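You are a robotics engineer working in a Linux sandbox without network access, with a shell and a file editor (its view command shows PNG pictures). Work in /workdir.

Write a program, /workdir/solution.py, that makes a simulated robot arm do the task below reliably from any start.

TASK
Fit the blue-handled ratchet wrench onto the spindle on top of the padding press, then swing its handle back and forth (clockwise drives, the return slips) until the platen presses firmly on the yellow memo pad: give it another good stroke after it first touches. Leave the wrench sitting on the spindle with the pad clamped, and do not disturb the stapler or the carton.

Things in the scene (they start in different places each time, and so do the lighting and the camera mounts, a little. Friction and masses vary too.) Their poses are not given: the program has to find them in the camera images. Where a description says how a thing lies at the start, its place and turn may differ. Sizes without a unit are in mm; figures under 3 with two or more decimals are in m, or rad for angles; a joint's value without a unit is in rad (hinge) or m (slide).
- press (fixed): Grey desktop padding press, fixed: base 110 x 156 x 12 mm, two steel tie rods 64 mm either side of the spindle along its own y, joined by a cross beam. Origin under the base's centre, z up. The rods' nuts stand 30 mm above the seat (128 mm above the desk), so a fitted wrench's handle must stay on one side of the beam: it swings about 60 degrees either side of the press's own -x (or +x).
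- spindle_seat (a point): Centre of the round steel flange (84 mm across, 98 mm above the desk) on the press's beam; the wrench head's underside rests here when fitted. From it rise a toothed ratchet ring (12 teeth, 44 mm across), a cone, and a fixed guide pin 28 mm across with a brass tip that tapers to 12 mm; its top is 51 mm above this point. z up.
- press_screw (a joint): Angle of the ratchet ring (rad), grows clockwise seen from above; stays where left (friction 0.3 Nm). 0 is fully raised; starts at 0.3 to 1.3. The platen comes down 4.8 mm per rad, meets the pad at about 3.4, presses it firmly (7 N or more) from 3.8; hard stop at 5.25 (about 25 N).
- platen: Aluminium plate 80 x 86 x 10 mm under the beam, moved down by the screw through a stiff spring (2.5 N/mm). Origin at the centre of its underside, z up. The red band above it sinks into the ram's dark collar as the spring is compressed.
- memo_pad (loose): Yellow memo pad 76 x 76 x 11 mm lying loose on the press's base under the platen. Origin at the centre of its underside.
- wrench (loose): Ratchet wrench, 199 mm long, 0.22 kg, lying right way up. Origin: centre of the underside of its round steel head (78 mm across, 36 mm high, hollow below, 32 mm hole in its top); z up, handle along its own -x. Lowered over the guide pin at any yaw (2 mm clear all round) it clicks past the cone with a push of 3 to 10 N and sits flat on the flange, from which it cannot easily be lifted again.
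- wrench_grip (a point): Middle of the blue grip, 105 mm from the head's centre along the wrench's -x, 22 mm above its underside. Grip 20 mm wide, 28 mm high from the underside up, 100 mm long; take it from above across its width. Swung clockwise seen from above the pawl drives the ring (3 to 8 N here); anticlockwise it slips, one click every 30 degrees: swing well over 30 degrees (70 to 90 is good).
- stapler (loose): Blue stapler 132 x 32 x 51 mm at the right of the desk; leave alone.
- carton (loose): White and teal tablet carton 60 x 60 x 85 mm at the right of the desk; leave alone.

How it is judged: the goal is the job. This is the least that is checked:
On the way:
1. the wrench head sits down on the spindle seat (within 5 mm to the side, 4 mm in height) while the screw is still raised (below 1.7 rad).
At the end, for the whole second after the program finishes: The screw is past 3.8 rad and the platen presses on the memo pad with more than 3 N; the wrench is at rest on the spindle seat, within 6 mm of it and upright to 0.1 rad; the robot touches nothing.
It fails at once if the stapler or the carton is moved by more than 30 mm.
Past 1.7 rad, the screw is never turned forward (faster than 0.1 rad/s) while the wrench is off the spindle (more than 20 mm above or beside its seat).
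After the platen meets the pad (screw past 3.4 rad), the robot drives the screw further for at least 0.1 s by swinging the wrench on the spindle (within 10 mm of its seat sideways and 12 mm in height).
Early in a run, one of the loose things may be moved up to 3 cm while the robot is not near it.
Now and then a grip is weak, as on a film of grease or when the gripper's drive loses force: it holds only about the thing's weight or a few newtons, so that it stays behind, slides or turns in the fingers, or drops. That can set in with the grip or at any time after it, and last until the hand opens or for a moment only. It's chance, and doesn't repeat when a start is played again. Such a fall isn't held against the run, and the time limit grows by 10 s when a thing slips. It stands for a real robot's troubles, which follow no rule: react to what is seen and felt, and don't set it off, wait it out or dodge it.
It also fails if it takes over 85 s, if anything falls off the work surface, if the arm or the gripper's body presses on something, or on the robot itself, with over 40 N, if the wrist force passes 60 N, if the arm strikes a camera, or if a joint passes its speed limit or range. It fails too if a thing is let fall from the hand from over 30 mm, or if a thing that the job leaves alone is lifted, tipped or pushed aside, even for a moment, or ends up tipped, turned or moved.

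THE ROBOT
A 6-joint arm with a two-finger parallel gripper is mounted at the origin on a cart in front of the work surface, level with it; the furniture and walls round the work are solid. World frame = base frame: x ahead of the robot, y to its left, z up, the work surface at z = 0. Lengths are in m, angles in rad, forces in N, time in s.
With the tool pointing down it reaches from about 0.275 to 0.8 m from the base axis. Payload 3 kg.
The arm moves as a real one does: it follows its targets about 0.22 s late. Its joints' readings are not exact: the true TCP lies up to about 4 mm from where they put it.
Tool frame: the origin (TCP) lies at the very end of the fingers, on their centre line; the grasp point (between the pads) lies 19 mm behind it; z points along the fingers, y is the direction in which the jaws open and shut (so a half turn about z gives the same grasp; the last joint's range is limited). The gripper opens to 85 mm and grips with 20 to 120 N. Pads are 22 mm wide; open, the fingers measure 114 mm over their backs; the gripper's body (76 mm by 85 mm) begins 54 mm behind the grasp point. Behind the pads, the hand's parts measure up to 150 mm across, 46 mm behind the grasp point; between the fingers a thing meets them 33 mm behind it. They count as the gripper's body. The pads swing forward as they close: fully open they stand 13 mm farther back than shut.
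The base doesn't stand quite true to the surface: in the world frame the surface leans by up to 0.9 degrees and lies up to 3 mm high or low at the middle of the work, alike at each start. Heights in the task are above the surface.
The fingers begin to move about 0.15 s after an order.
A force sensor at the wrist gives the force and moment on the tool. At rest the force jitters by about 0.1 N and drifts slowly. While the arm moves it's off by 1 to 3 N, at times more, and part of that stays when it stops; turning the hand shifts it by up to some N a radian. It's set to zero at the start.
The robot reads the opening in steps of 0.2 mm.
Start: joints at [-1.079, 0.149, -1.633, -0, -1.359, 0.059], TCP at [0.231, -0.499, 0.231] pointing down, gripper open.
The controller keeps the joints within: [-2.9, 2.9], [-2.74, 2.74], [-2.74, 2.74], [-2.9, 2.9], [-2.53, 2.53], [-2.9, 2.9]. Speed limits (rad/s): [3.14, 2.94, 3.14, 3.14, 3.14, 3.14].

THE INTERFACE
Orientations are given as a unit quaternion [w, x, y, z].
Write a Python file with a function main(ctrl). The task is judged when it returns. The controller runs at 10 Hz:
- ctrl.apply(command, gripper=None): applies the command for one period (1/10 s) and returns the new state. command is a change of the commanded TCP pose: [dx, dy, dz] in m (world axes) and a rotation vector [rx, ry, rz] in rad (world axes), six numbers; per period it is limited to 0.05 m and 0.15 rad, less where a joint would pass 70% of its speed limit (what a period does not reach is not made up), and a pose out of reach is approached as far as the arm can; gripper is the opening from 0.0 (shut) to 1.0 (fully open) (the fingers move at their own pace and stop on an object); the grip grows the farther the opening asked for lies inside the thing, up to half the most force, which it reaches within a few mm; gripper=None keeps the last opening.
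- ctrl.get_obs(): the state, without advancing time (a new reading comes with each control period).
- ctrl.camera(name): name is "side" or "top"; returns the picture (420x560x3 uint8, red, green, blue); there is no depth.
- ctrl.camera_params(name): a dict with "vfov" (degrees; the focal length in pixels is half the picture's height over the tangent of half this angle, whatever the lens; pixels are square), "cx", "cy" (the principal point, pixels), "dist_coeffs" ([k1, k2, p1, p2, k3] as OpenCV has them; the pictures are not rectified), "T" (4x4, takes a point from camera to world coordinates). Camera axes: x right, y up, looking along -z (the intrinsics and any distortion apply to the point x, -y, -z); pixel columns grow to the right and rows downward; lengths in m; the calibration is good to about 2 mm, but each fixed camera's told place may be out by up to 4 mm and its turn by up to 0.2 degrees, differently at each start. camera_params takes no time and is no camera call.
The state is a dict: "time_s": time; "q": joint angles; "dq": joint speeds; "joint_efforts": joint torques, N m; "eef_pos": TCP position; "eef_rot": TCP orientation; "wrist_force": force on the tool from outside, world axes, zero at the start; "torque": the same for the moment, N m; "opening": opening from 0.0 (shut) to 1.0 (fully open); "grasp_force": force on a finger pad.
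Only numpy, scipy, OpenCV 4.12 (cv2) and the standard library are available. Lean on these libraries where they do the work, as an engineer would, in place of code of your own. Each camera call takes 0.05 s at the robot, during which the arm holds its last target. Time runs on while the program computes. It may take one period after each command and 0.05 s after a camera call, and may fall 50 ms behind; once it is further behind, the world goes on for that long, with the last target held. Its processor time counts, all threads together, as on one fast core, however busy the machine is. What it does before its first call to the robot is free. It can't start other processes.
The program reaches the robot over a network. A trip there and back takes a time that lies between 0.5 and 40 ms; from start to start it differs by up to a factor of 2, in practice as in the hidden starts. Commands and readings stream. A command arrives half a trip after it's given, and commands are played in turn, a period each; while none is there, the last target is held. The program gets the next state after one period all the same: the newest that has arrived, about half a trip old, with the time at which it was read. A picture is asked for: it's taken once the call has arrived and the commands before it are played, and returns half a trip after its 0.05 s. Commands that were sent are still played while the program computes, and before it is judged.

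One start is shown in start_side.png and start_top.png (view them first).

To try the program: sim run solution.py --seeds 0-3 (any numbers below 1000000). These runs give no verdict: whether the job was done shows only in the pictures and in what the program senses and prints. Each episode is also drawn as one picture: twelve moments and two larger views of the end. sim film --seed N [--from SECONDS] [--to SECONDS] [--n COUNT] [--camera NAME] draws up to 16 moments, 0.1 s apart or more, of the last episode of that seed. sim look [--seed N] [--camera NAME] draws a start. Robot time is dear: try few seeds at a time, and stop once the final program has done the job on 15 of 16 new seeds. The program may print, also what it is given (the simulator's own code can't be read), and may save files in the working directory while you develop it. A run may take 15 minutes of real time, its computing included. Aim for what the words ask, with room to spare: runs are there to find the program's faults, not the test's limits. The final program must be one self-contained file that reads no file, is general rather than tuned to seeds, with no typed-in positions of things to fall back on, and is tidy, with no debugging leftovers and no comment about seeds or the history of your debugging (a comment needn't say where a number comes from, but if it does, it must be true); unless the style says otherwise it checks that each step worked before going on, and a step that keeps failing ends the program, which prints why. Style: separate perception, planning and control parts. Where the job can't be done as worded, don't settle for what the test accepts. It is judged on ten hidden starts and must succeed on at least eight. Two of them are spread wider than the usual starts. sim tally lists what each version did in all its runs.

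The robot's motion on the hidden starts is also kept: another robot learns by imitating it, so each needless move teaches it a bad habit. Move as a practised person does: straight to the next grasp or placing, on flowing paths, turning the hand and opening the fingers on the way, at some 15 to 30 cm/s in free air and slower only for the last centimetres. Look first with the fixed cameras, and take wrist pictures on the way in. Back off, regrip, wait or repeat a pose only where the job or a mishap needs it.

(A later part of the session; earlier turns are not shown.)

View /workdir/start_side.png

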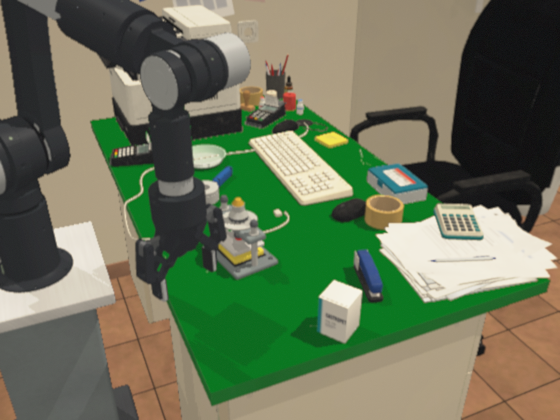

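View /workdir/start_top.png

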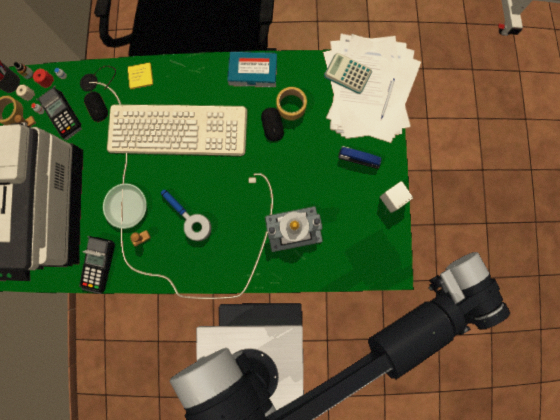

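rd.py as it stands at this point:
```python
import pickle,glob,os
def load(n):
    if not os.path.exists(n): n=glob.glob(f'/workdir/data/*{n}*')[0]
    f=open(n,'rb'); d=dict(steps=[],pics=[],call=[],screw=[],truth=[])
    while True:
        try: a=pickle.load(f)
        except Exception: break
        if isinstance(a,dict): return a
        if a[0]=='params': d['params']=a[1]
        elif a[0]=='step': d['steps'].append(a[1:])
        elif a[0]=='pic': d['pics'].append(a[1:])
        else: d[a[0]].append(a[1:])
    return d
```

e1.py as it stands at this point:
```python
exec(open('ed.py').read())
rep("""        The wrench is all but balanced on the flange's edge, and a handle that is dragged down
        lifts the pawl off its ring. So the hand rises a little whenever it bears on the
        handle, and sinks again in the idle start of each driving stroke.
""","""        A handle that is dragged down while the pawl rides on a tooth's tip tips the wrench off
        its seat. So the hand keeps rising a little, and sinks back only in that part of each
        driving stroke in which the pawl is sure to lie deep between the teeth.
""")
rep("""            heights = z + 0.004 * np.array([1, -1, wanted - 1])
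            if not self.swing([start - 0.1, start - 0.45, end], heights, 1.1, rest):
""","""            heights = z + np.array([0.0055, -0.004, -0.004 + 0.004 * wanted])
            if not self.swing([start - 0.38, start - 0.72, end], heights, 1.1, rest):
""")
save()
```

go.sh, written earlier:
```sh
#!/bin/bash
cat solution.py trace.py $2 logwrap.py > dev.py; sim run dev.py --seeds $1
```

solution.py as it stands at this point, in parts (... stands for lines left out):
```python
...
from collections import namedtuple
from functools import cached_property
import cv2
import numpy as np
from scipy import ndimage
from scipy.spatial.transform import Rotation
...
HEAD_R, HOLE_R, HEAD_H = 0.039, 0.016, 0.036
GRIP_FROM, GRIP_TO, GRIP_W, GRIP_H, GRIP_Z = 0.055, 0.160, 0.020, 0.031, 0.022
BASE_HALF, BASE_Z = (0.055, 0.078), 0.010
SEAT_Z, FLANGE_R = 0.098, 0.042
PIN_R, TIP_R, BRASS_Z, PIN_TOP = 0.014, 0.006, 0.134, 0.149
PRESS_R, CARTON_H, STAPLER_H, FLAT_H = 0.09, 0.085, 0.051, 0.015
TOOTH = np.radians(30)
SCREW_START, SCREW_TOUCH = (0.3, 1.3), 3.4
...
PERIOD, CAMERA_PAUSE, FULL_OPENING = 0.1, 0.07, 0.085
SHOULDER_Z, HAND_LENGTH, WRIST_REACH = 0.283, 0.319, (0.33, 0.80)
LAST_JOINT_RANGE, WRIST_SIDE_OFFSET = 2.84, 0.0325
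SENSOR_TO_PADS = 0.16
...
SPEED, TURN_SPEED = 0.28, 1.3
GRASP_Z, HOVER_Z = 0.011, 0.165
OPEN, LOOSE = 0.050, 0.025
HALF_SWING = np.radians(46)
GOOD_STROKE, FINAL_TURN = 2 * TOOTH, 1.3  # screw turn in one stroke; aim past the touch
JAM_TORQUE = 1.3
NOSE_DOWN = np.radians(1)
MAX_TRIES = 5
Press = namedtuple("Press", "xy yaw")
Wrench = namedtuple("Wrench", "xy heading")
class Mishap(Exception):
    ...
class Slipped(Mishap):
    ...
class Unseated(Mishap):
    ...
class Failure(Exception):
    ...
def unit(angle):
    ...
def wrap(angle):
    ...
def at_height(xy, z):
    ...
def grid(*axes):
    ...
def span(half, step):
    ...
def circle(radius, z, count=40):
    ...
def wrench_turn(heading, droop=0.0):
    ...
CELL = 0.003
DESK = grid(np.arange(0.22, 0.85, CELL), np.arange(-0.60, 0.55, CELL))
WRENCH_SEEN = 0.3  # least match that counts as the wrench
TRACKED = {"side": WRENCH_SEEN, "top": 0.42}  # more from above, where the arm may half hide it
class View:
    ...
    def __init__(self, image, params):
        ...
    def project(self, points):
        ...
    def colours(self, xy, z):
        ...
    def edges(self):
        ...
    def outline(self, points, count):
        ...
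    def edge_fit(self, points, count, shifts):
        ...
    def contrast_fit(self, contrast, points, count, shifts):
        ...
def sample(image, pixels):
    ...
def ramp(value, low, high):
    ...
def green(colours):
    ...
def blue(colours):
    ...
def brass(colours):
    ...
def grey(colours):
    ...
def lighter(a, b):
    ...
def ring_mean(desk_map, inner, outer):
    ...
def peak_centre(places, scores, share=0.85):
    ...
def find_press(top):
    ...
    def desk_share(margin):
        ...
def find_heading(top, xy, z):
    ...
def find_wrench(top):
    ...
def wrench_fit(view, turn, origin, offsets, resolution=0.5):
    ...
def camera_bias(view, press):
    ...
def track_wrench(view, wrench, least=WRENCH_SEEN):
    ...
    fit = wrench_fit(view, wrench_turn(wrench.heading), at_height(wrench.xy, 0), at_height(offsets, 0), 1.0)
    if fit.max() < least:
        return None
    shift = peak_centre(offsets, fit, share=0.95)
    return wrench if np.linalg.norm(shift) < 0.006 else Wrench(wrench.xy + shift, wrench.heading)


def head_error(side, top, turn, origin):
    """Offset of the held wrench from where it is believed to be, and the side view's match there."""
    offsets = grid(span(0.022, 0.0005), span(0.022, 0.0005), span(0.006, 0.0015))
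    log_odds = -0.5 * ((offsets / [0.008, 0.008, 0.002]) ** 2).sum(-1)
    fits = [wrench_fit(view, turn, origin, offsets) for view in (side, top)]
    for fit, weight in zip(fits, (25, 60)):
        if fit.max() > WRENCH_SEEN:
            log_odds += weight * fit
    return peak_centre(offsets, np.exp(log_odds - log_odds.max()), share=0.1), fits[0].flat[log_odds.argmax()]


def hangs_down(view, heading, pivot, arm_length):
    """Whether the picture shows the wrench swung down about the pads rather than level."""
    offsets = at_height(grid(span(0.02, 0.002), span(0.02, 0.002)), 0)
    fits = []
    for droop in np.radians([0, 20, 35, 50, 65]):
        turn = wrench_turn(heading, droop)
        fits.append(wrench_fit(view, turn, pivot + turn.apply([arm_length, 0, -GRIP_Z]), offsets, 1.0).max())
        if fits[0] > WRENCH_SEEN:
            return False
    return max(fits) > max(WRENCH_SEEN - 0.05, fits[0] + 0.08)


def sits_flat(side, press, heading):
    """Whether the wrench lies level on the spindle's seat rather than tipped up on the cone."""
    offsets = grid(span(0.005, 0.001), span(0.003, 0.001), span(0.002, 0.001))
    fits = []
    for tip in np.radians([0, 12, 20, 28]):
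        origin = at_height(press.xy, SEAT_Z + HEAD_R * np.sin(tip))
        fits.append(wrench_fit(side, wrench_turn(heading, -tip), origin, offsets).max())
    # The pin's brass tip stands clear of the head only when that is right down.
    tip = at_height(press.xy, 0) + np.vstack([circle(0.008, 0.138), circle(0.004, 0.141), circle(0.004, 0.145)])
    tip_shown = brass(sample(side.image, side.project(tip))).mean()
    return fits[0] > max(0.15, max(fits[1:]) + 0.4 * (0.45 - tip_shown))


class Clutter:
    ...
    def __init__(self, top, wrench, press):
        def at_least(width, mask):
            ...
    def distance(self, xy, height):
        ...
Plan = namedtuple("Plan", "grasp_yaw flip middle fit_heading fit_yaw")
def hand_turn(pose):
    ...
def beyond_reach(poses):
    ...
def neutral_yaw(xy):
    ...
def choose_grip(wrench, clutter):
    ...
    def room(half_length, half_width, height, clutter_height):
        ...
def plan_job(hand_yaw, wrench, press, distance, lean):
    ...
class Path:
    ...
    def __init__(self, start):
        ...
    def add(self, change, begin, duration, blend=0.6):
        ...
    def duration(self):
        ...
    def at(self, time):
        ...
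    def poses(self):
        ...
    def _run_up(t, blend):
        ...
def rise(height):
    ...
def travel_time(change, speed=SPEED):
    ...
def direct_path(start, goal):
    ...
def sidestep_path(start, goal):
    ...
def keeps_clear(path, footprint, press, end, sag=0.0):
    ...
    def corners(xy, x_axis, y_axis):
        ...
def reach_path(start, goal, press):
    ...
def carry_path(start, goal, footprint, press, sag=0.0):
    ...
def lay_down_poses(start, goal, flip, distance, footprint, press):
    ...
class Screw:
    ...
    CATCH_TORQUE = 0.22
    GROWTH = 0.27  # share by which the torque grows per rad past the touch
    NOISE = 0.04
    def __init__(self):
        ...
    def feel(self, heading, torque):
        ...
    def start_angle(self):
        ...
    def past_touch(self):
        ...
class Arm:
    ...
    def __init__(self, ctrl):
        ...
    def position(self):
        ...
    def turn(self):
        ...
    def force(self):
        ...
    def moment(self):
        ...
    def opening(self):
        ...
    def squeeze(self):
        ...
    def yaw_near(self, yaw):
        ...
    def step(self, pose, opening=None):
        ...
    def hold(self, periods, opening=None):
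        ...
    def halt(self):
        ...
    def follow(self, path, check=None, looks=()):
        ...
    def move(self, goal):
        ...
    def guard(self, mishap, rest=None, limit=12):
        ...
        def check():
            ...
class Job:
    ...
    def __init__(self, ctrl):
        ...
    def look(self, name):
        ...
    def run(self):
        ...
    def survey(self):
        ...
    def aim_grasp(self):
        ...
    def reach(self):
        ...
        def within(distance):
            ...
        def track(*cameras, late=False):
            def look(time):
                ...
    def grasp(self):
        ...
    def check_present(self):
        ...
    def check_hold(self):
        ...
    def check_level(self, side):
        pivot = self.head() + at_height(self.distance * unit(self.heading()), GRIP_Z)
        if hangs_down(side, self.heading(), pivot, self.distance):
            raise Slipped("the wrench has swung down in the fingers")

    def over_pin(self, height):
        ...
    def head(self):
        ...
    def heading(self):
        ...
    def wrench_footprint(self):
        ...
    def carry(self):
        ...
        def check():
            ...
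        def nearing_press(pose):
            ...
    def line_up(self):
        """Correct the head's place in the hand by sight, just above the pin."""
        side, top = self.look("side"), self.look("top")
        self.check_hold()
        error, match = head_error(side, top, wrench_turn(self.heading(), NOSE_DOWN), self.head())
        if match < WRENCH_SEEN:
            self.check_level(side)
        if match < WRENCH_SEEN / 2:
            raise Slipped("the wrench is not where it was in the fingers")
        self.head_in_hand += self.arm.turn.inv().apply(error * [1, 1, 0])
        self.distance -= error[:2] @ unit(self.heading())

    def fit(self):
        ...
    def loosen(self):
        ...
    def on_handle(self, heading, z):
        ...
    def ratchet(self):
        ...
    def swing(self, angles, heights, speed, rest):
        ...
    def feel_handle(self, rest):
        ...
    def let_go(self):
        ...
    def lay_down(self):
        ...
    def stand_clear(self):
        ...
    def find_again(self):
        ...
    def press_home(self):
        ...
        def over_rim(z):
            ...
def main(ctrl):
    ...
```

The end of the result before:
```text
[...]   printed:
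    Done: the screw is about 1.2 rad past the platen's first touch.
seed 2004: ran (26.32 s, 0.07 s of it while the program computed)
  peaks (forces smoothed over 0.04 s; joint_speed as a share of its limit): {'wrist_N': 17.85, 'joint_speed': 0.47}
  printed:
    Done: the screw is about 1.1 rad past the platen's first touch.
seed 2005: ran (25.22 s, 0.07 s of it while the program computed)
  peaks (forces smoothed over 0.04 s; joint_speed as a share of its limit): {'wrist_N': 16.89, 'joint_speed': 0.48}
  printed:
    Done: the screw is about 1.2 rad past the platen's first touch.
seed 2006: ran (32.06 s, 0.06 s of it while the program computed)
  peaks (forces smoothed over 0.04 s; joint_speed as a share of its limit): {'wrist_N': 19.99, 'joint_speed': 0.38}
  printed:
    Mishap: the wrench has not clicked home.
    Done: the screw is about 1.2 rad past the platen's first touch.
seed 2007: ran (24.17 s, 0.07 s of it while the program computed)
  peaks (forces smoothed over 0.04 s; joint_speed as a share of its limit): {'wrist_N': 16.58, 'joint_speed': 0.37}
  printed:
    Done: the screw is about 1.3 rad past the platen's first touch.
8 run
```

```bash
cd /workdir && sim run solution.py --seeds 2008-2015 | grep -v drawn; python - <<'E'
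import cv2,numpy as np,glob
for k,(a,b) in enumerate(((2000,2008),(2008,2016))):
    T=[]
    for s in range(a,b):
        im=cv2.imread(glob.glob(f'/workdir/pics/film_*_{s}.png')[0])
        end=im[675:,600:][130:400,180:560]; st=cv2.resize(im[:225,:300][65:200,90:280],(380,270),interpolation=cv2.INTER_CUBIC)
        t=np.hstack([st,end]).copy(); cv2.putText(t,str(s),(4,20),0,.7,(0,255,255),2); T.append(t)
    cv2.imwrite(f'/workdir/z{k}.png',np.vstack([np.hstack(T[i:i+2]) for i in range(0,8,2)]))
E
```

View /workdir/z0.png

View /workdir/z1.png

```text
seed 2008: ran (23.35 s, 0.08 s of it while the program computed)
  peaks (forces smoothed over 0.04 s; joint_speed as a share of its limit): {'wrist_N': 18.15, 'joint_speed': 0.56}
  printed:
    Done: the screw is about 1.4 rad past the platen's first touch.
seed 2009: ran (25.44 s, 0.08 s of it while the program computed)
  peaks (forces smoothed over 0.04 s; joint_speed as a share of its limit): {'wrist_N': 21.54, 'joint_speed': 0.49}
  printed:
    Done: the screw is about 1.2 rad past the platen's first touch.
seed 2010: ran (24.68 s, 0.1 s of it while the program computed)
  peaks (forces smoothed over 0.04 s; joint_speed as a share of its limit): {'wrist_N': 17.26, 'joint_speed': 0.49}
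  printed:
    Done: the screw is about 1.4 rad past the platen's first touch.
seed 2011: ran (26.27 s, 0.12 s of it while the program computed)
  peaks (forces smoothed over 0.04 s; joint_speed as a share of its limit): {'wrist_N': 17.8, 'joint_speed': 0.49}
  printed:
    Done: the screw is about 1.2 rad past the platen's first touch.
seed 2012: ran (24.23 s, 0.05 s of it while the program computed)
  peaks (forces smoothed over 0.04 s; joint_speed as a share of its limit): {'wrist_N': 19.76, 'joint_speed': 0.44}
  printed:
    Done: the screw is about 1.2 rad past the platen's first touch.
seed 2013: ran (27.47 s, 0.12 s of it while the program computed)
  peaks (forces smoothed over 0.04 s; joint_speed as a share of its limit): {'wrist_N': 20.59, 'joint_speed': 0.38}
  printed:
    Mishap: the grip has gone weak.
    Done: the screw is about 1.2 rad past the platen's first touch.
seed 2014: ran (37.15 s, 0.08 s of it while the program computed)
  peaks (forces smoothed over 0.04 s; joint_speed as a share of its limit): {'wrist_N': 17.38, 'joint_speed': 0.63}
  printed:
    Mishap: the wrench has swung down in the fingers.
    Done: the screw is about 1.2 rad past the platen's first touch.
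seed 2015: ran (26.2 s, 0.12 s of it while the program computed)
  peaks (forces smoothed over 0.04 s; joint_speed as a share of its limit): {'wrist_N': 19.06, 'joint_speed': 0.48}
  printed:
    Done: the screw is about 1.1 rad past the platen's first touch.
8 run
```

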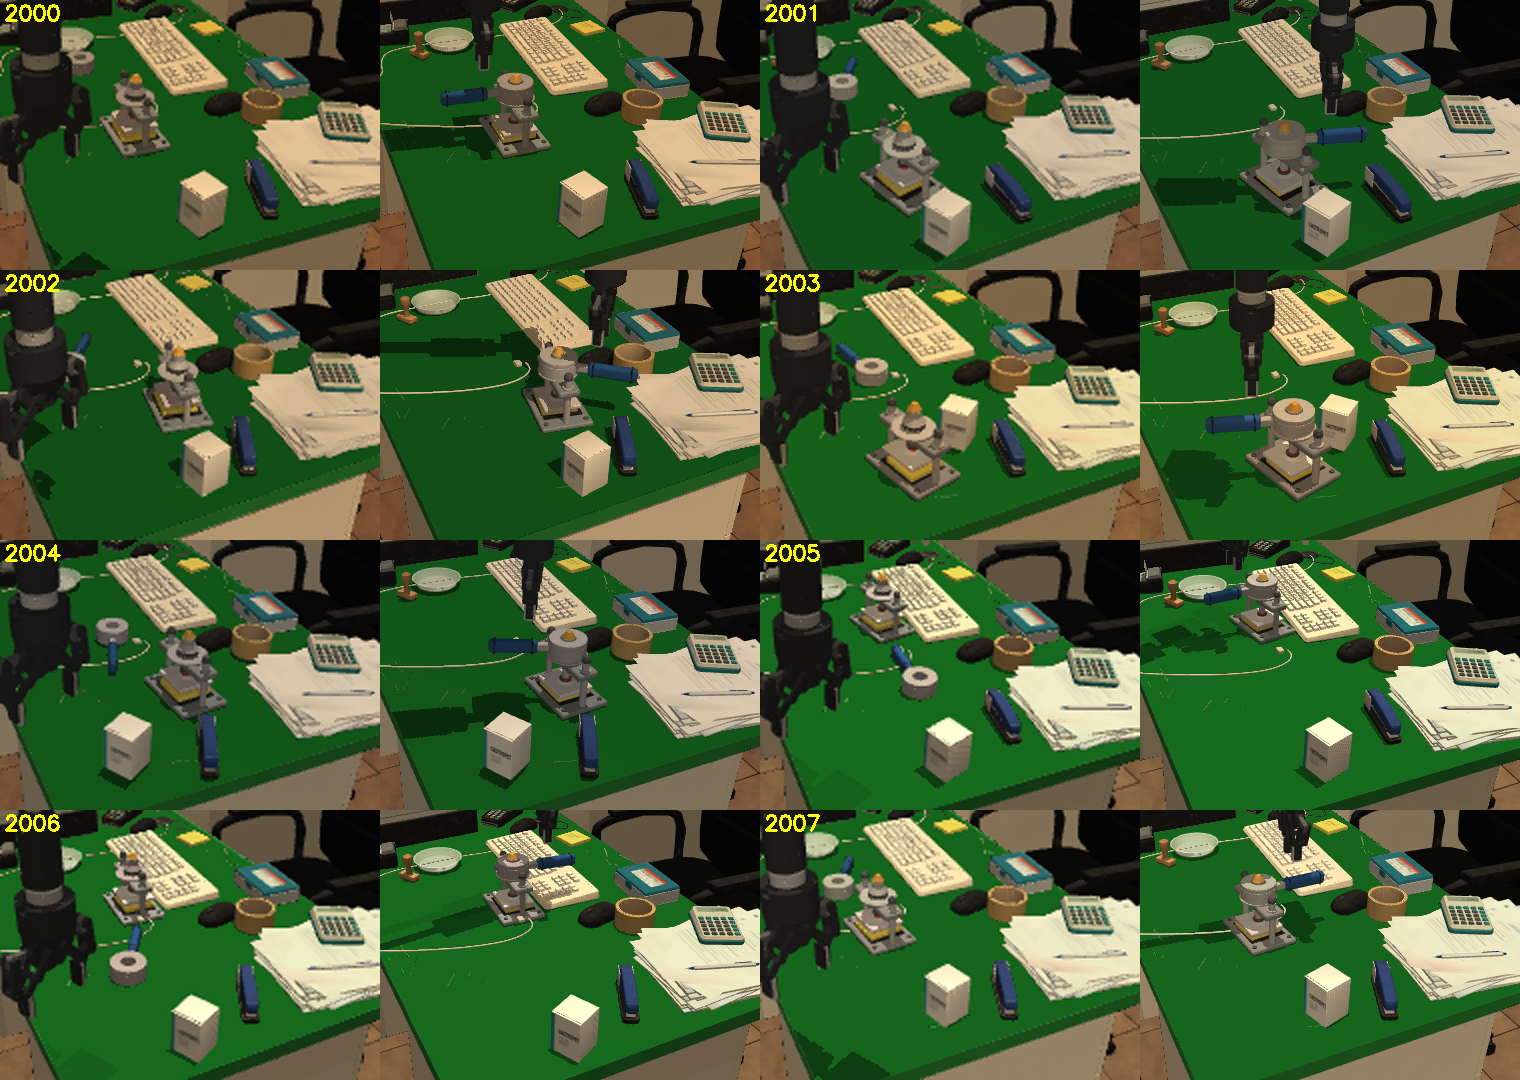

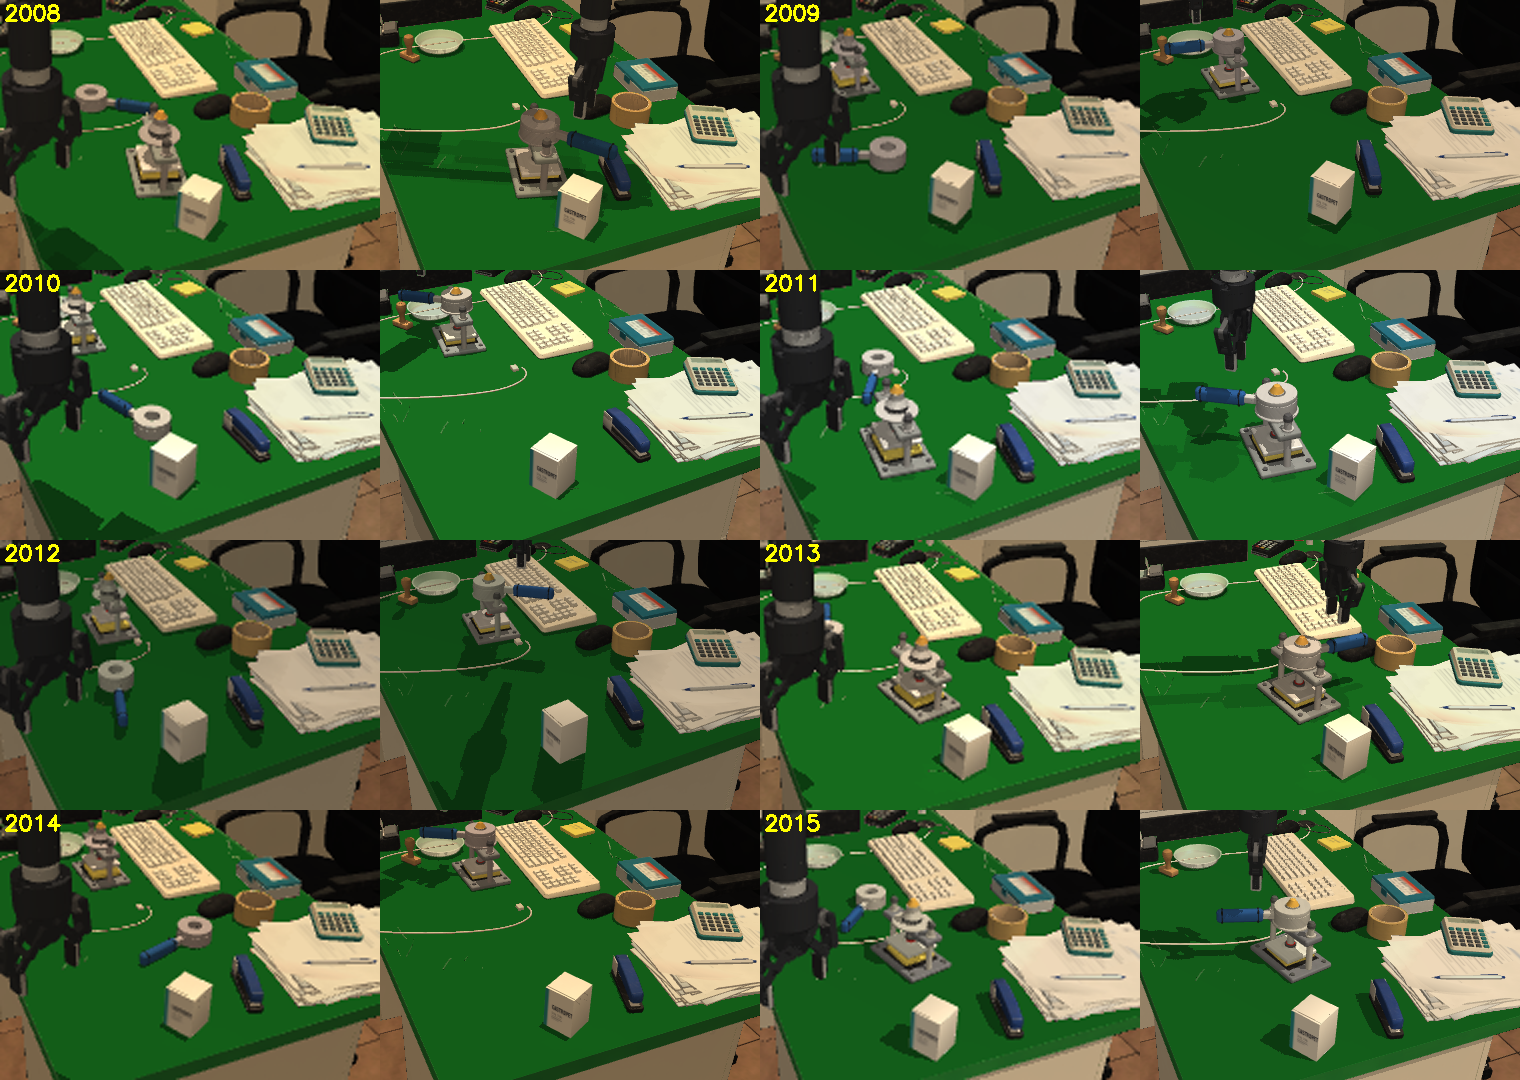

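```bash
cd /workdir && sim film --seed 2006 --from 4 --to 16 --n 8 --camera side; sim film --seed 2014 --from 4.5 --to 14.5 --n 8 --camera side; python - <<'E'
import cv2,numpy as np,glob
a,b=[cv2.imread(sorted(glob.glob(f'/workdir/pics/part_*_{s}.png'))[-1]) for s in (2006,2014)]
cv2.imwrite('/workdir/z.png',cv2.resize(np.vstack([a,b]),None,fx=1.4,fy=1.4,interpolation=cv2.INTER_CUBIC))
E
md5sum solution.py; sim tally | tail -70 | cut -c1-220
```

View /workdir/z.png

```text
picture: /workdir/pics/part_10_2006.png
picture: /workdir/pics/part_11_2014.png
08c53e2789e10b122889cc5357466e9a  solution.py
versions 1-12: 28 runs
version 13, dev.py: 1 runs, on seeds 13; peak wrist force 39 N, highest fall 4 mm, largest shift of a thing to be left alone 0 mm
version 14, dev.py: 1 runs, on seeds 13; peak wrist force 20 N, highest fall 48 mm, largest shift of a thing to be left alone 0 mm
version 15, dev.py: 1 runs, on seeds 13; peak wrist force 50 N, highest fall 0 mm, largest shift of a thing to be left alone 0 mm
version 16, dev.py: 2 runs, on seeds 13-14; peak wrist force 20 N, highest fall 38 mm, largest shift of a thing to be left alone 0 mm
version 17, dev.py: 1 runs, on seeds 15; peak wrist force 32 N, highest fall 0 mm, largest shift of a thing to be left alone 0 mm
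version 18, dev.py: 1 runs, on seeds 15; peak wrist force 18 N, highest fall 0 mm, largest shift of a thing to be left alone 0 mm
version 19, dev.py: 1 runs, on seeds 11; peak wrist force 32 N, highest fall 0 mm, largest shift of a thing to be left alone 0 mm
version 20, solution.py: 10 runs, on seeds 1000-1009; peak wrist force 23 N, highest fall 0 mm, largest shift of a thing to be left alone 0 mm
version 21, dev.py: 1 runs, on seeds 1007; peak wrist force 24 N, highest fall 0 mm, largest shift of a thing to be left alone 0 mm
version 22, dev.py: 1 runs, on seeds 1007; peak wrist force 18 N, highest fall 0 mm, largest shift of a thing to be left alone 0 mm
version 23, dev.py: 1 runs, on seeds 1007; peak wrist force 22 N, highest fall 0 mm, largest shift of a thing to be left alone 0 mm
version 24, solution.py as it stands: 16 runs, on seeds 2000-2015; peak wrist force 22 N, highest fall 4 mm, largest shift of a thing to be left alone 0 mm
```

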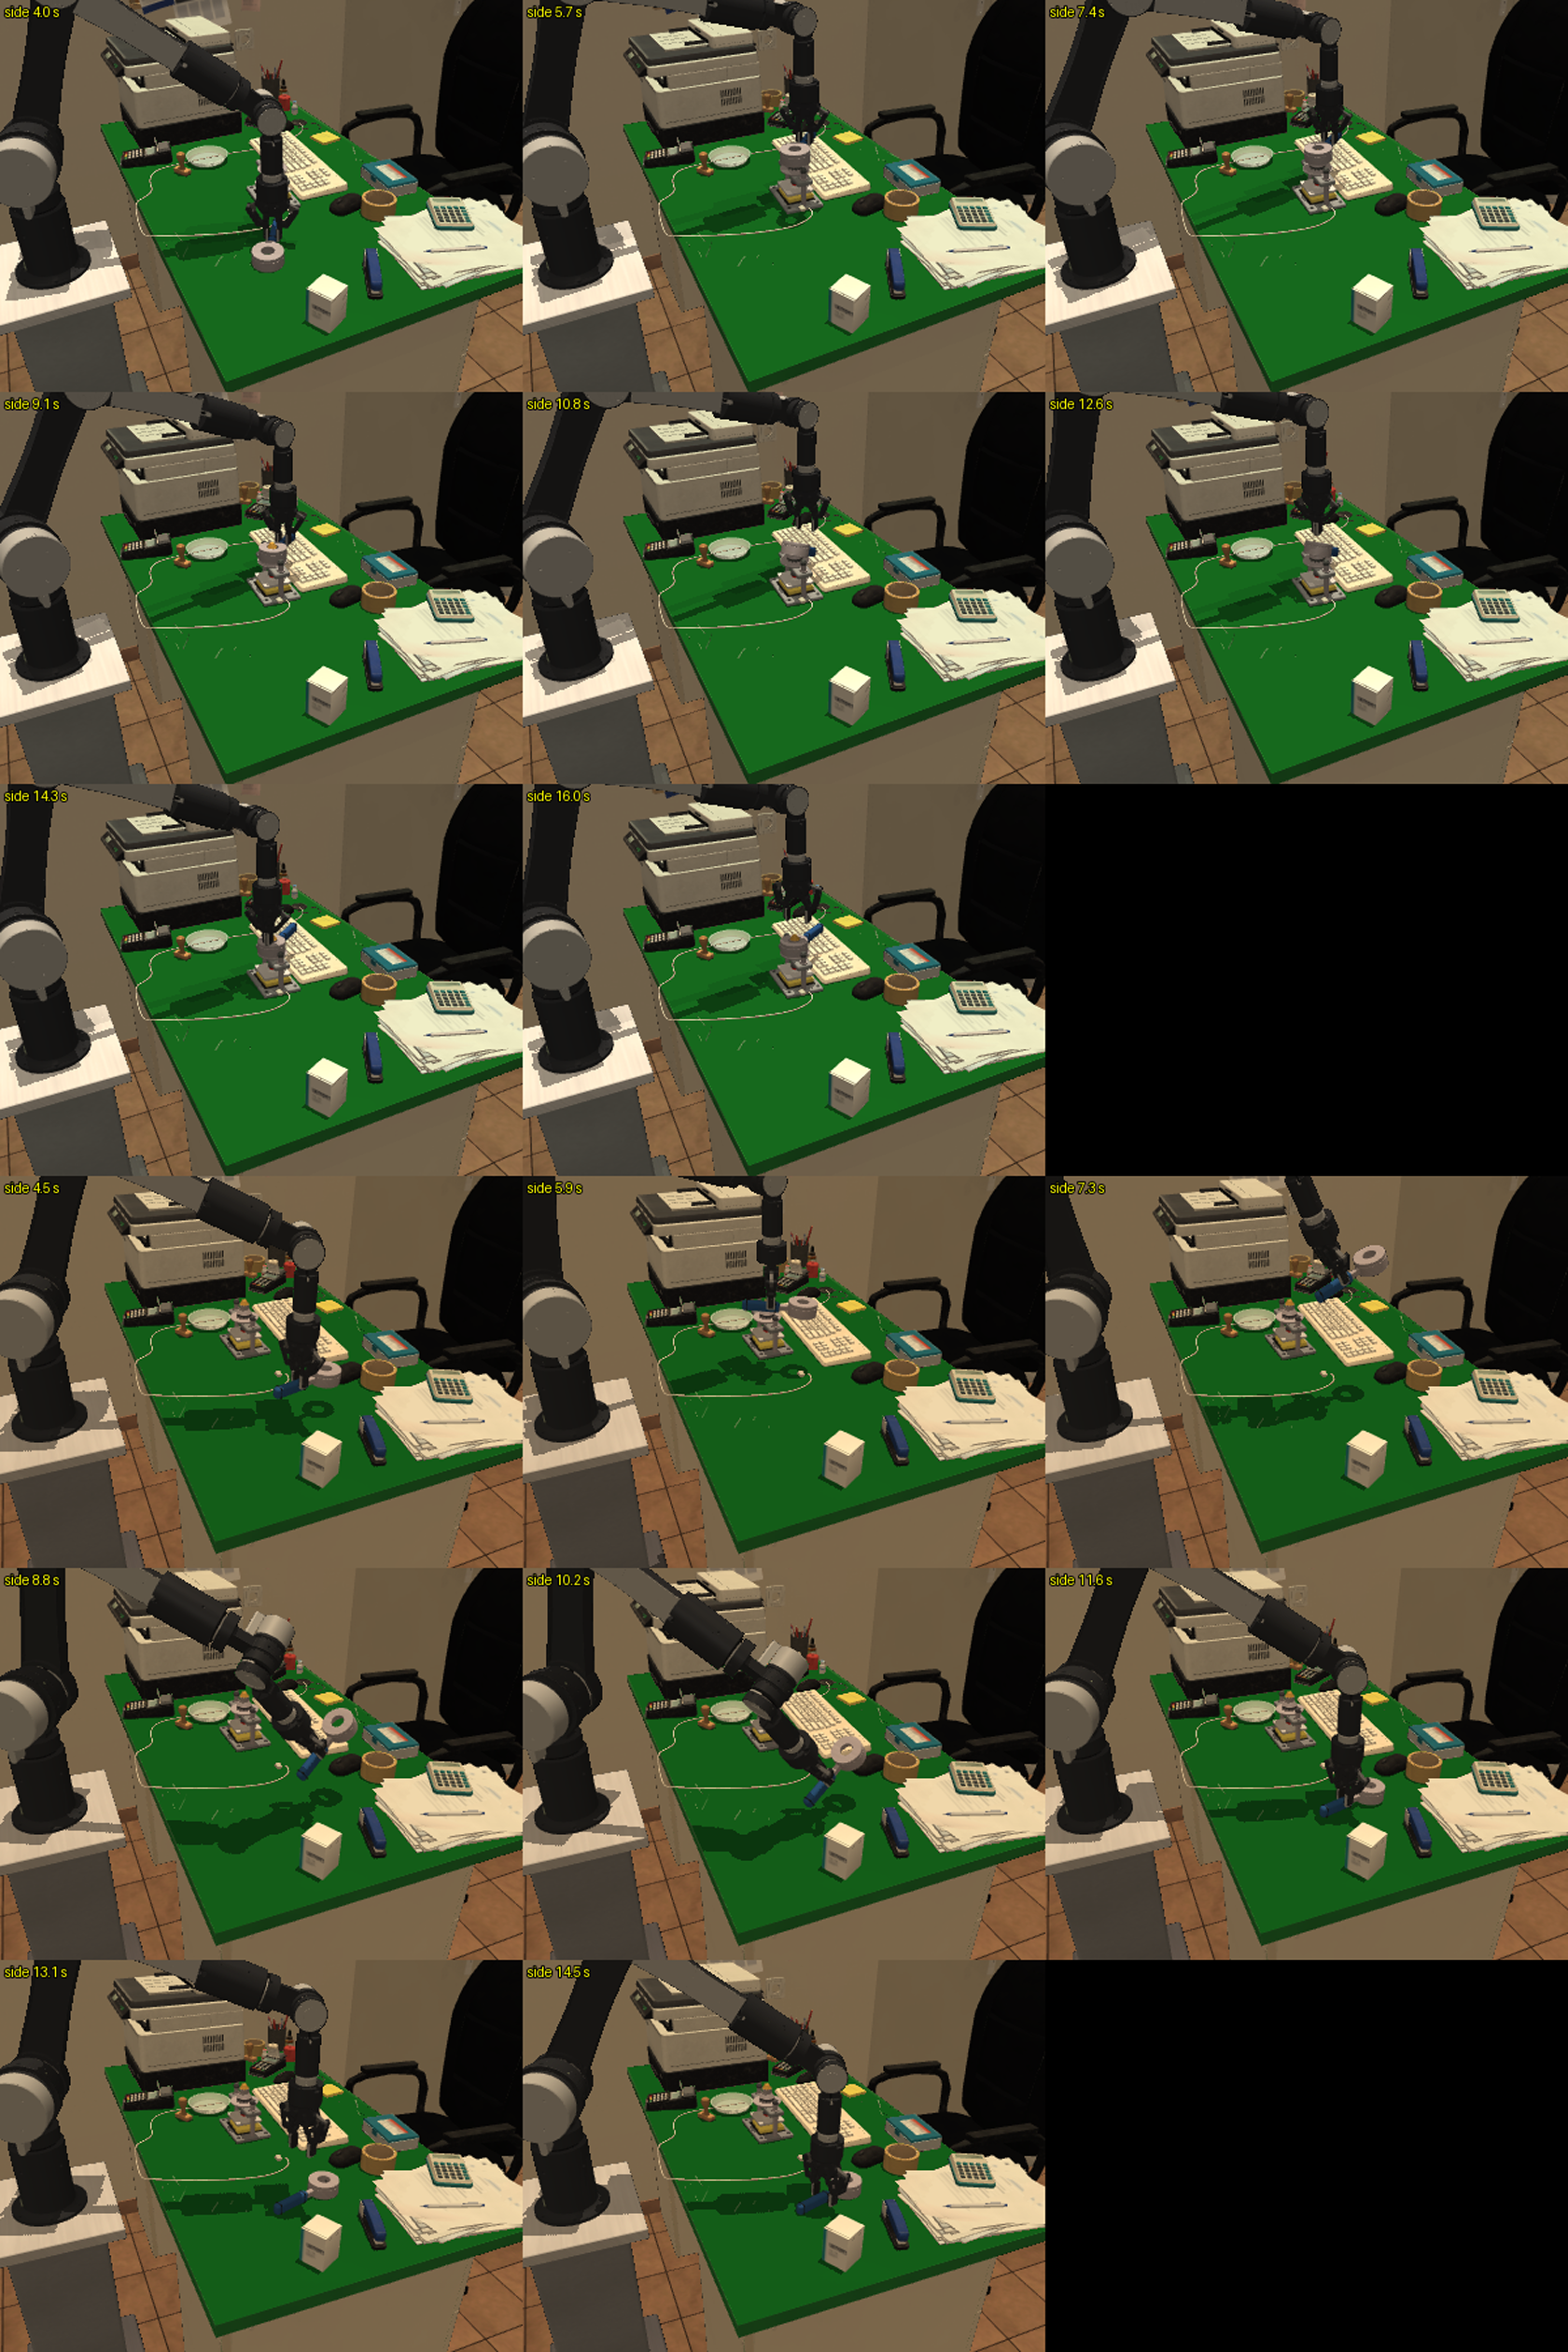

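```bash
cd /workdir && cp solution.py v3.py && cat > h.py <<'E'

def _stop(s): raise Failure('dev stop')
Job.fit=_stop; Job.lay_down=_stop
E
./go.sh 2014 h.py | cut -c1-170; cat > t19.py <<'E'
from solution import *
from rd import load
import glob,sys
np.set_printoptions(precision=2,suppress=True,linewidth=200,floatmode='fixed')
tiles=[]
for n in sorted(glob.glob('data/r2[6-9]*')):
    d=load(n); P=d['params']; press=find_press(View(d['pics'][0][2],P['top']))
    b=[b for b in [camera_bias(View(x[2],P['side']),press) for x in d['pics'][:6] if x[0]=='side'] if b is not None]; b=b[0] if b else np.zeros(2)
    for nm,k,a in d['call']:
        if nm=='hangs_down': h,pv,D=a
        elif nm=='head_error': h=a[0].as_euler('ZYX')[0]-np.pi; pv=a[1]+at_height(D*unit(h),GRIP_Z)
        else: continue
        v=View([p for p in d['pics'] if p[1]==k and p[0]=='side'][0][2],P['side']); v.bias=b
        offs=at_height(grid(span(.02,.002),span(.02,.002)),0); F=[];B=[]
        for dr in np.radians([0,20,35,50,65]):
            T=wrench_turn(h,dr); o=pv+T.apply([D,0,-GRIP_Z]); f=wrench_fit(v,T,o,offs,1.); F.append(f.max())
            tail=o+T.apply(grid(-np.linspace(GRIP_TO-.04,GRIP_TO-.012,5),[0],[.01,.016,.022]).reshape(-1,3))
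            B.append(blue(sample(v.image,v.project(tail+offs.reshape(-1,3)[f.argmax()]))).mean())
        print(n[5:11],nm[:4],k,np.array(F),np.array(B),hangs_down(v,h,pv,D))
        if F[0]<.3:
            u=v.project(pv).astype(int); t=cv2.resize(np.pad(v.image.astype(np.uint8),((60,60),(60,60),(0,0)))[u[1]:u[1]+120,u[0]:u[0]+120,::-1],(360,360)); cv2.putText(t,f'{n[5:11]} {k}',(2,14),0,.5,(0,255,255)); tiles.append(t)
while len(tiles)%5: tiles.append(tiles[0]*0)
cv2.imwrite('z.png',np.vstack([np.hstack(tiles[i:i+5]) for i in range(0,len(tiles),5)]))
E
python t19.py
```

View /workdir/z.png

```text
seed 2014: ran (8.07 s, 0.07 s of it while the program computed)
  peaks (forces smoothed over 0.04 s; joint_speed as a share of its limit): {'wrist_N': 17.68, 'joint_speed': 0.46}
  printed:
    log /workdir/data/r28223_57980.pkl
    [0 0.1s] find_press Press(xy=array([0.5705, 0.1866]), yaw=np.float64(0.013761784388851986))
    [0 0.1s] find_wrench (Wrench(xy=array([ 0.6572, -0.1735]), heading=np.float64(-2.827808427245735)), [0.8])
    [0 0.2s] plan_job (array([ 0.3138,  3.1416,  3.1554,  2.3525, -0.7891]), np.float64(0.08))
    [11 1.4s] track_wrench ('top', array([0., 0.]), [0.8])
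    [17 2.1s] track_wrench ('side', array([-0.0247, -0.014 ]), [0.64])
    [21 2.5s] track_wrench ('side', array([0., 0.]), [0.64])
    [49 5.4s] hangs_down (False, [0.47])
    [61 6.8s] head_error ((array([ 0.008 , -0.0095, -0.0016]), np.float32(0.6238674)), [0.63, 0.61])
    [61 6.8s] Stopped: dev stop.
seed 2014 drawn, picture: /workdir/pics/film_66_2014.png
1 run
r26255 hang 48 [0.53 0.13 0.13 0.13 0.09] [0.92 0.00 0.00 0.00 0.00] False
r26255 head 60 [0.59 0.14 0.11 0.12 0.13] [0.89 0.21 0.00 0.00 0.00] False
r26296 hang 54 [0.42 0.08 0.05 0.01 0.01] [0.64 0.08 0.00 0.00 0.00] False
r26296 head 69 [0.56 0.21 0.14 0.13 0.12] [0.00 0.00 0.00 0.00 0.00] False
r26296 hang 54 [0.60 0.24 0.18 0.06 0.03] [0.00 0.00 0.00 0.00 0.00] False
r26296 head 65 [0.60 0.19 0.12 0.11 0.11] [0.00 0.00 0.00 0.00 0.00] False
r26296 hang 46 [0.31 0.14 0.14 0.12 0.09] [0.88 0.00 0.00 0.00 0.00] False
r26296 head 58 [0.57 0.17 0.10 0.16 0.09] [1.00 0.12 0.00 0.00 0.00] False
r26296 hang 41 [0.12 0.04 0.12 0.04 0.05] [0.90 0.05 0.00 0.00 0.00] False
r26296 head 58 [0.52 0.15 0.10 0.14 0.09] [0.81 0.19 0.00 0.00 0.00] False
r26331 hang 49 [0.34 0.11 0.08 0.08 0.10] [0.32 0.03 0.00 0.00 0.00] False
r26331 head 61 [0.49 0.13 0.10 0.09 0.08] [0.00 0.38 0.00 0.00 0.00] False
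r26617 hang 58 [0.60 0.21 0.13 0.03 0.01] [0.22 0.00 0.00 0.00 0.00] False
r26617 head 69 [0.63 0.16 0.11 0.10 0.12] [0.12 0.00 0.00 0.00 0.00] False
r26652 hang 53 [0.41 0.08 0.05 0.01 0.01] [0.64 0.26 0.00 0.00 0.00] False
r26652 head 68 [0.57 0.21 0.13 0.13 0.12] [0.00 0.00 0.00 0.00 0.00] False
r26653 hang 50 [0.33 0.10 0.09 0.09 0.12] [0.18 0.05 0.00 0.02 0.00] False
r26653 head 61 [0.50 0.13 0.07 0.10 0.11] [0.00 0.00 0.36 0.28 0.00] False
r26690 hang 60 [0.55 0.19 0.09 0.08 0.09] [0.22 0.03 0.01 0.00 0.00] False
r26690 head 70 [0.57 0.15 0.08 0.18 0.18] [0.06 0.05 0.08 0.20 0.00] False
r26849 hang 45 [0.30 0.28 0.13 0.06 0.07] [0.59 0.00 0.00 0.00 0.00] False
r26849 head 58 [0.32 0.12 0.08 0.05 0.05] [0.73 0.00 0.00 0.00 0.00] False
r26954 hang 52 [0.19 0.19 0.14 0.04 0.02] [0.00 0.00 0.00 0.00 0.00] False
r26954 head 63 [0.04 0.07 0.07 0.21 0.18] [0.00 0.00 0.00 0.00 0.00] False
r26998 hang 121 [0.53 0.23 0.13 0.08 0.06] [0.99 0.09 0.00 0.00 0.00] False
r26998 head 131 [0.63 0.16 0.10 0.12 0.13] [0.46 0.00 0.06 0.00 0.00] False
r27040 hang 61 [0.14 0.15 0.15 0.32 0.52] [0.00 0.74 0.00 0.00 0.86] True
r27040 hang 175 [0.44 0.13 0.18 0.24 0.16] [1.00 0.11 0.00 0.00 0.00] False
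r27040 head 188 [0.44 0.15 0.09 0.08 0.09] [0.46 0.00 0.00 0.00 0.00] False
r27142 hang 129 [0.44 0.14 0.18 0.24 0.18] [0.98 0.14 0.00 0.00 0.00] False
r27142 head 141 [0.43 0.15 0.08 0.07 0.08] [0.54 0.00 0.00 0.00 0.00] False
r27197 hang 61 [0.15 0.15 0.16 0.30 0.55] [0.00 0.67 0.00 0.00 0.98] True
r27248 hang 61 [0.15 0.15 0.16 0.30 0.54] [0.00 0.66 0.00 0.00 0.98] True
r27249 hang 46 [0.37 0.28 0.28 0.16 0.17] [0.98 0.00 0.00 0.00 0.00] False
r27340 hang 44 [0.20 0.19 0.17 0.12 0.16] [1.00 0.00 0.00 0.00 0.00] False
r27340 head 55 [0.13 0.52 0.49 0.11 0.07] [0.49 0.80 0.00 0.00 0.21] True
r27340 hang 154 [0.31 0.19 0.15 0.12 0.17] [1.00 0.00 0.00 0.00 0.00] False
r27340 head 165 [0.60 0.16 0.15 0.07 0.06] [0.99 0.36 0.00 0.00 0.00] False
r27508 hang 44 [0.20 0.19 0.17 0.12 0.16] [1.00 0.00 0.00 0.00 0.00] False
r27508 head 55 [0.13 0.52 0.49 0.11 0.07] [0.49 0.80 0.00 0.00 0.21] True
r27531 hang 45 [0.30 0.28 0.13 0.06 0.07] [0.59 0.00 0.00 0.00 0.00] False
r27531 head 58 [0.32 0.12 0.08 0.05 0.05] [0.73 0.00 0.00 0.00 0.00] False
r27733 hang 59 [0.49 0.12 0.09 0.08 0.05] [1.00 0.48 0.52 0.00 0.00] False
r27733 head 69 [0.47 0.14 0.15 0.12 0.10] [1.00 0.62 0.00 0.00 0.00] False
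r27899 hang 59 [0.34 0.20 0.12 0.08 0.06] [0.33 1.00 0.35 0.04 0.00] False
r27899 head 69 [0.42 0.39 0.16 0.12 0.17] [0.36 0.04 0.06 0.01 0.00] False
r27899 hang 69 [0.42 0.39 0.16 0.12 0.17] [0.36 0.04 0.06 0.01 0.00] False
r27957 hang 59 [0.49 0.12 0.09 0.08 0.05] [1.00 0.48 0.52 0.00 0.00] False
r27957 head 69 [0.47 0.14 0.14 0.12 0.10] [1.00 0.62 0.06 0.00 0.00] False
r28223 hang 49 [0.47 0.16 0.19 0.23 0.34] [0.98 0.06 0.00 0.00 0.00] False
r28223 head 61 [0.59 0.18 0.11 0.15 0.10] [0.98 0.07 0.00 0.00 0.00] False
```

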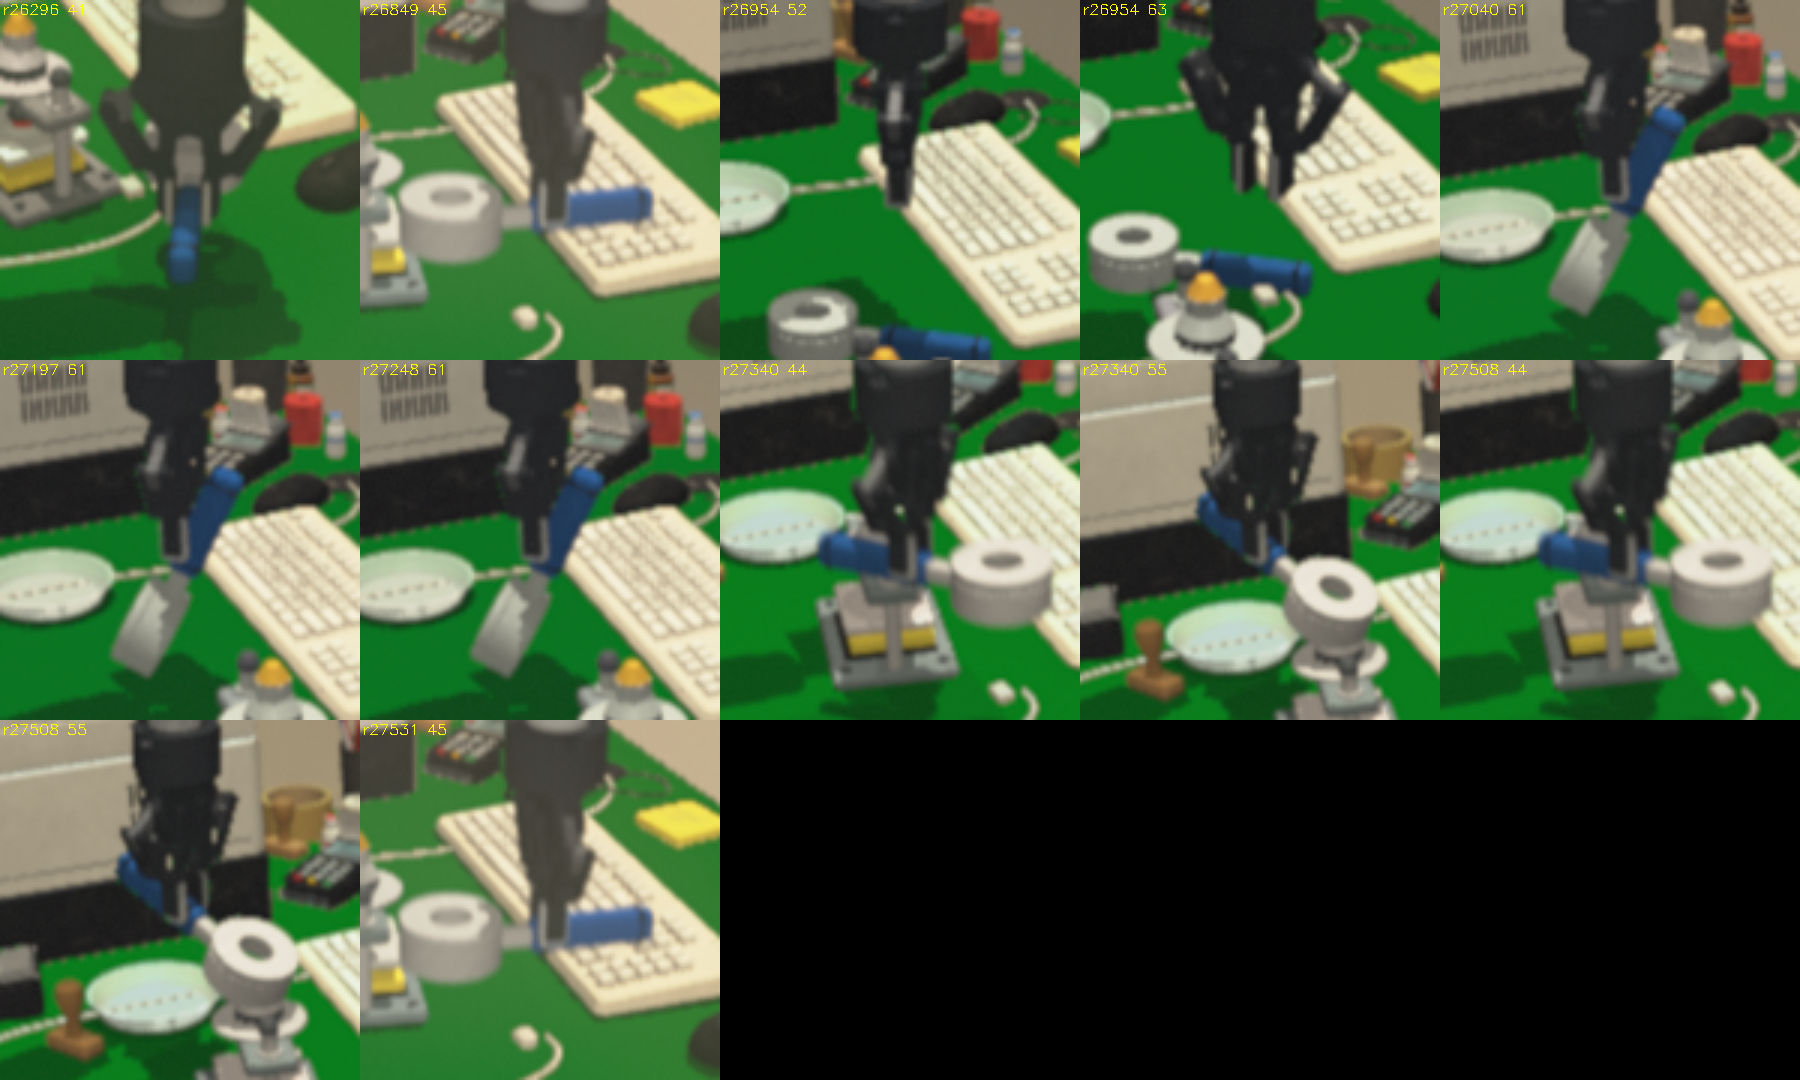

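```bash
cd /workdir && cat > e1.py <<'E'
exec(open('ed.py').read())
between("def hangs_down(","def sits_flat(",'''def hangs_down(view, heading, pivot, arm_length):
    """Whether the picture shows the wrench swung down about the pads rather than level."""
    offsets = at_height(grid(span(0.02, 0.002), span(0.02, 0.002)), 0)
    tail = grid(np.linspace(0.012, 0.04, 5) - GRIP_TO, [0], [0.010, 0.016, 0.022]).reshape(-1, 3)
    scores = []
    for droop in np.radians([0, 20, 35, 50, 65]):
        turn = wrench_turn(heading, droop)
        origin = pivot + turn.apply([arm_length, 0, -GRIP_Z])
        fit = wrench_fit(view, turn, origin, offsets, 1.0)
        if droop == 0 and fit.max() > WRENCH_SEEN:
            return False
        # Edges in the background can pass for the head, but not for the handle's blue end.
        place = origin + offsets.reshape(-1, 3)[fit.argmax()]
        scores.append(fit.max() + 0.2 * blue(sample(view.image, view.project(place + turn.apply(tail)))).mean())
    return max(scores) > max(WRENCH_SEEN - 0.05, scores[0] + 0.08)


''')
save()
E
python e1.py; python t19.py | grep -E "True|r28223|hang 4[145] "; awk 'length>120' solution.py; md5sum solution.py; sim run solution.py --seeds 3000-3007 | grep -v -e drawn -e printed
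```

```text
r26296 hang 41 [0.12 0.04 0.12 0.04 0.05] [0.90 0.05 0.00 0.00 0.00] False
r26849 hang 45 [0.30 0.28 0.13 0.06 0.07] [0.59 0.00 0.00 0.00 0.00] False
r27040 hang 61 [0.14 0.15 0.15 0.32 0.52] [0.00 0.74 0.00 0.00 0.86] True
r27197 hang 61 [0.15 0.15 0.16 0.30 0.55] [0.00 0.67 0.00 0.00 0.98] True
r27248 hang 61 [0.15 0.15 0.16 0.30 0.54] [0.00 0.66 0.00 0.00 0.98] True
r27340 hang 44 [0.20 0.19 0.17 0.12 0.16] [1.00 0.00 0.00 0.00 0.00] False
r27340 head 55 [0.13 0.52 0.49 0.11 0.07] [0.49 0.80 0.00 0.00 0.21] True
r27508 hang 44 [0.20 0.19 0.17 0.12 0.16] [1.00 0.00 0.00 0.00 0.00] False
r27508 head 55 [0.13 0.52 0.49 0.11 0.07] [0.49 0.80 0.00 0.00 0.21] True
r27531 hang 45 [0.30 0.28 0.13 0.06 0.07] [0.59 0.00 0.00 0.00 0.00] False
r28223 hang 49 [0.47 0.16 0.19 0.23 0.34] [0.98 0.06 0.00 0.00 0.00] False
r28223 head 61 [0.59 0.18 0.11 0.15 0.10] [0.98 0.07 0.00 0.00 0.00] False
1e737dc891ae2615e2f63efdfafe50e4  solution.py
seed 3000: ran (28.47 s, 0.07 s of it while the program computed)
  peaks (forces smoothed over 0.04 s; joint_speed as a share of its limit): {'wrist_N': 20.43, 'joint_speed': 0.49}
    Done: the screw is about 1.5 rad past the platen's first touch.
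seed 3001: ran (25.47 s, 0.07 s of it while the program computed)
  peaks (forces smoothed over 0.04 s; joint_speed as a share of its limit): {'wrist_N': 16.87, 'joint_speed': 0.55}
    Done: the screw is about 1.2 rad past the platen's first touch.
seed 3002: ran (32.68 s, 0.12 s of it while the program computed)
  peaks (forces smoothed over 0.04 s; joint_speed as a share of its limit): {'wrist_N': 16.5, 'joint_speed': 0.38}
    Mishap: the wrench has swung down in the fingers.
    Done: the screw is about 1.3 rad past the platen's first touch.
seed 3003: ran (24.22 s, 0.08 s of it while the program computed)
  peaks (forces smoothed over 0.04 s; joint_speed as a share of its limit): {'wrist_N': 15.69, 'joint_speed': 0.37}
    Done: the screw is about 1.2 rad past the platen's first touch.
seed 3004: ran (24.59 s, 0.12 s of it while the program computed)
  peaks (forces smoothed over 0.04 s; joint_speed as a share of its limit): {'wrist_N': 17.12, 'joint_speed': 0.49}
    Done: the screw is about 1.4 rad past the platen's first touch.
seed 3005: ran (27.02 s, 0.07 s of it while the program computed)
  peaks (forces smoothed over 0.04 s; joint_speed as a share of its limit): {'wrist_N': 18.04, 'joint_speed': 0.51}
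    Done: the screw is about 1.2 rad past the platen's first touch.
seed 3006: ran (39.18 s, 0.07 s of it while the program computed)
  peaks (forces smoothed over 0.04 s; joint_speed as a share of its limit): {'wrist_N': 18.7, 'joint_speed': 0.56}
    Mishap: the wrench is not where it was in the fingers.
    Done: the screw is about 1.3 rad past the platen's first touch.
seed 3007: ran (37.1 s, 0.07 s of it while the program computed)
  peaks (forces smoothed over 0.04 s; joint_speed as a share of its limit): {'wrist_N': 17.94, 'joint_speed': 0.48}
    Mishap: the wrench has not clicked home.
    Done: the screw is about 1.2 rad past the platen's first touch.
8 run
```

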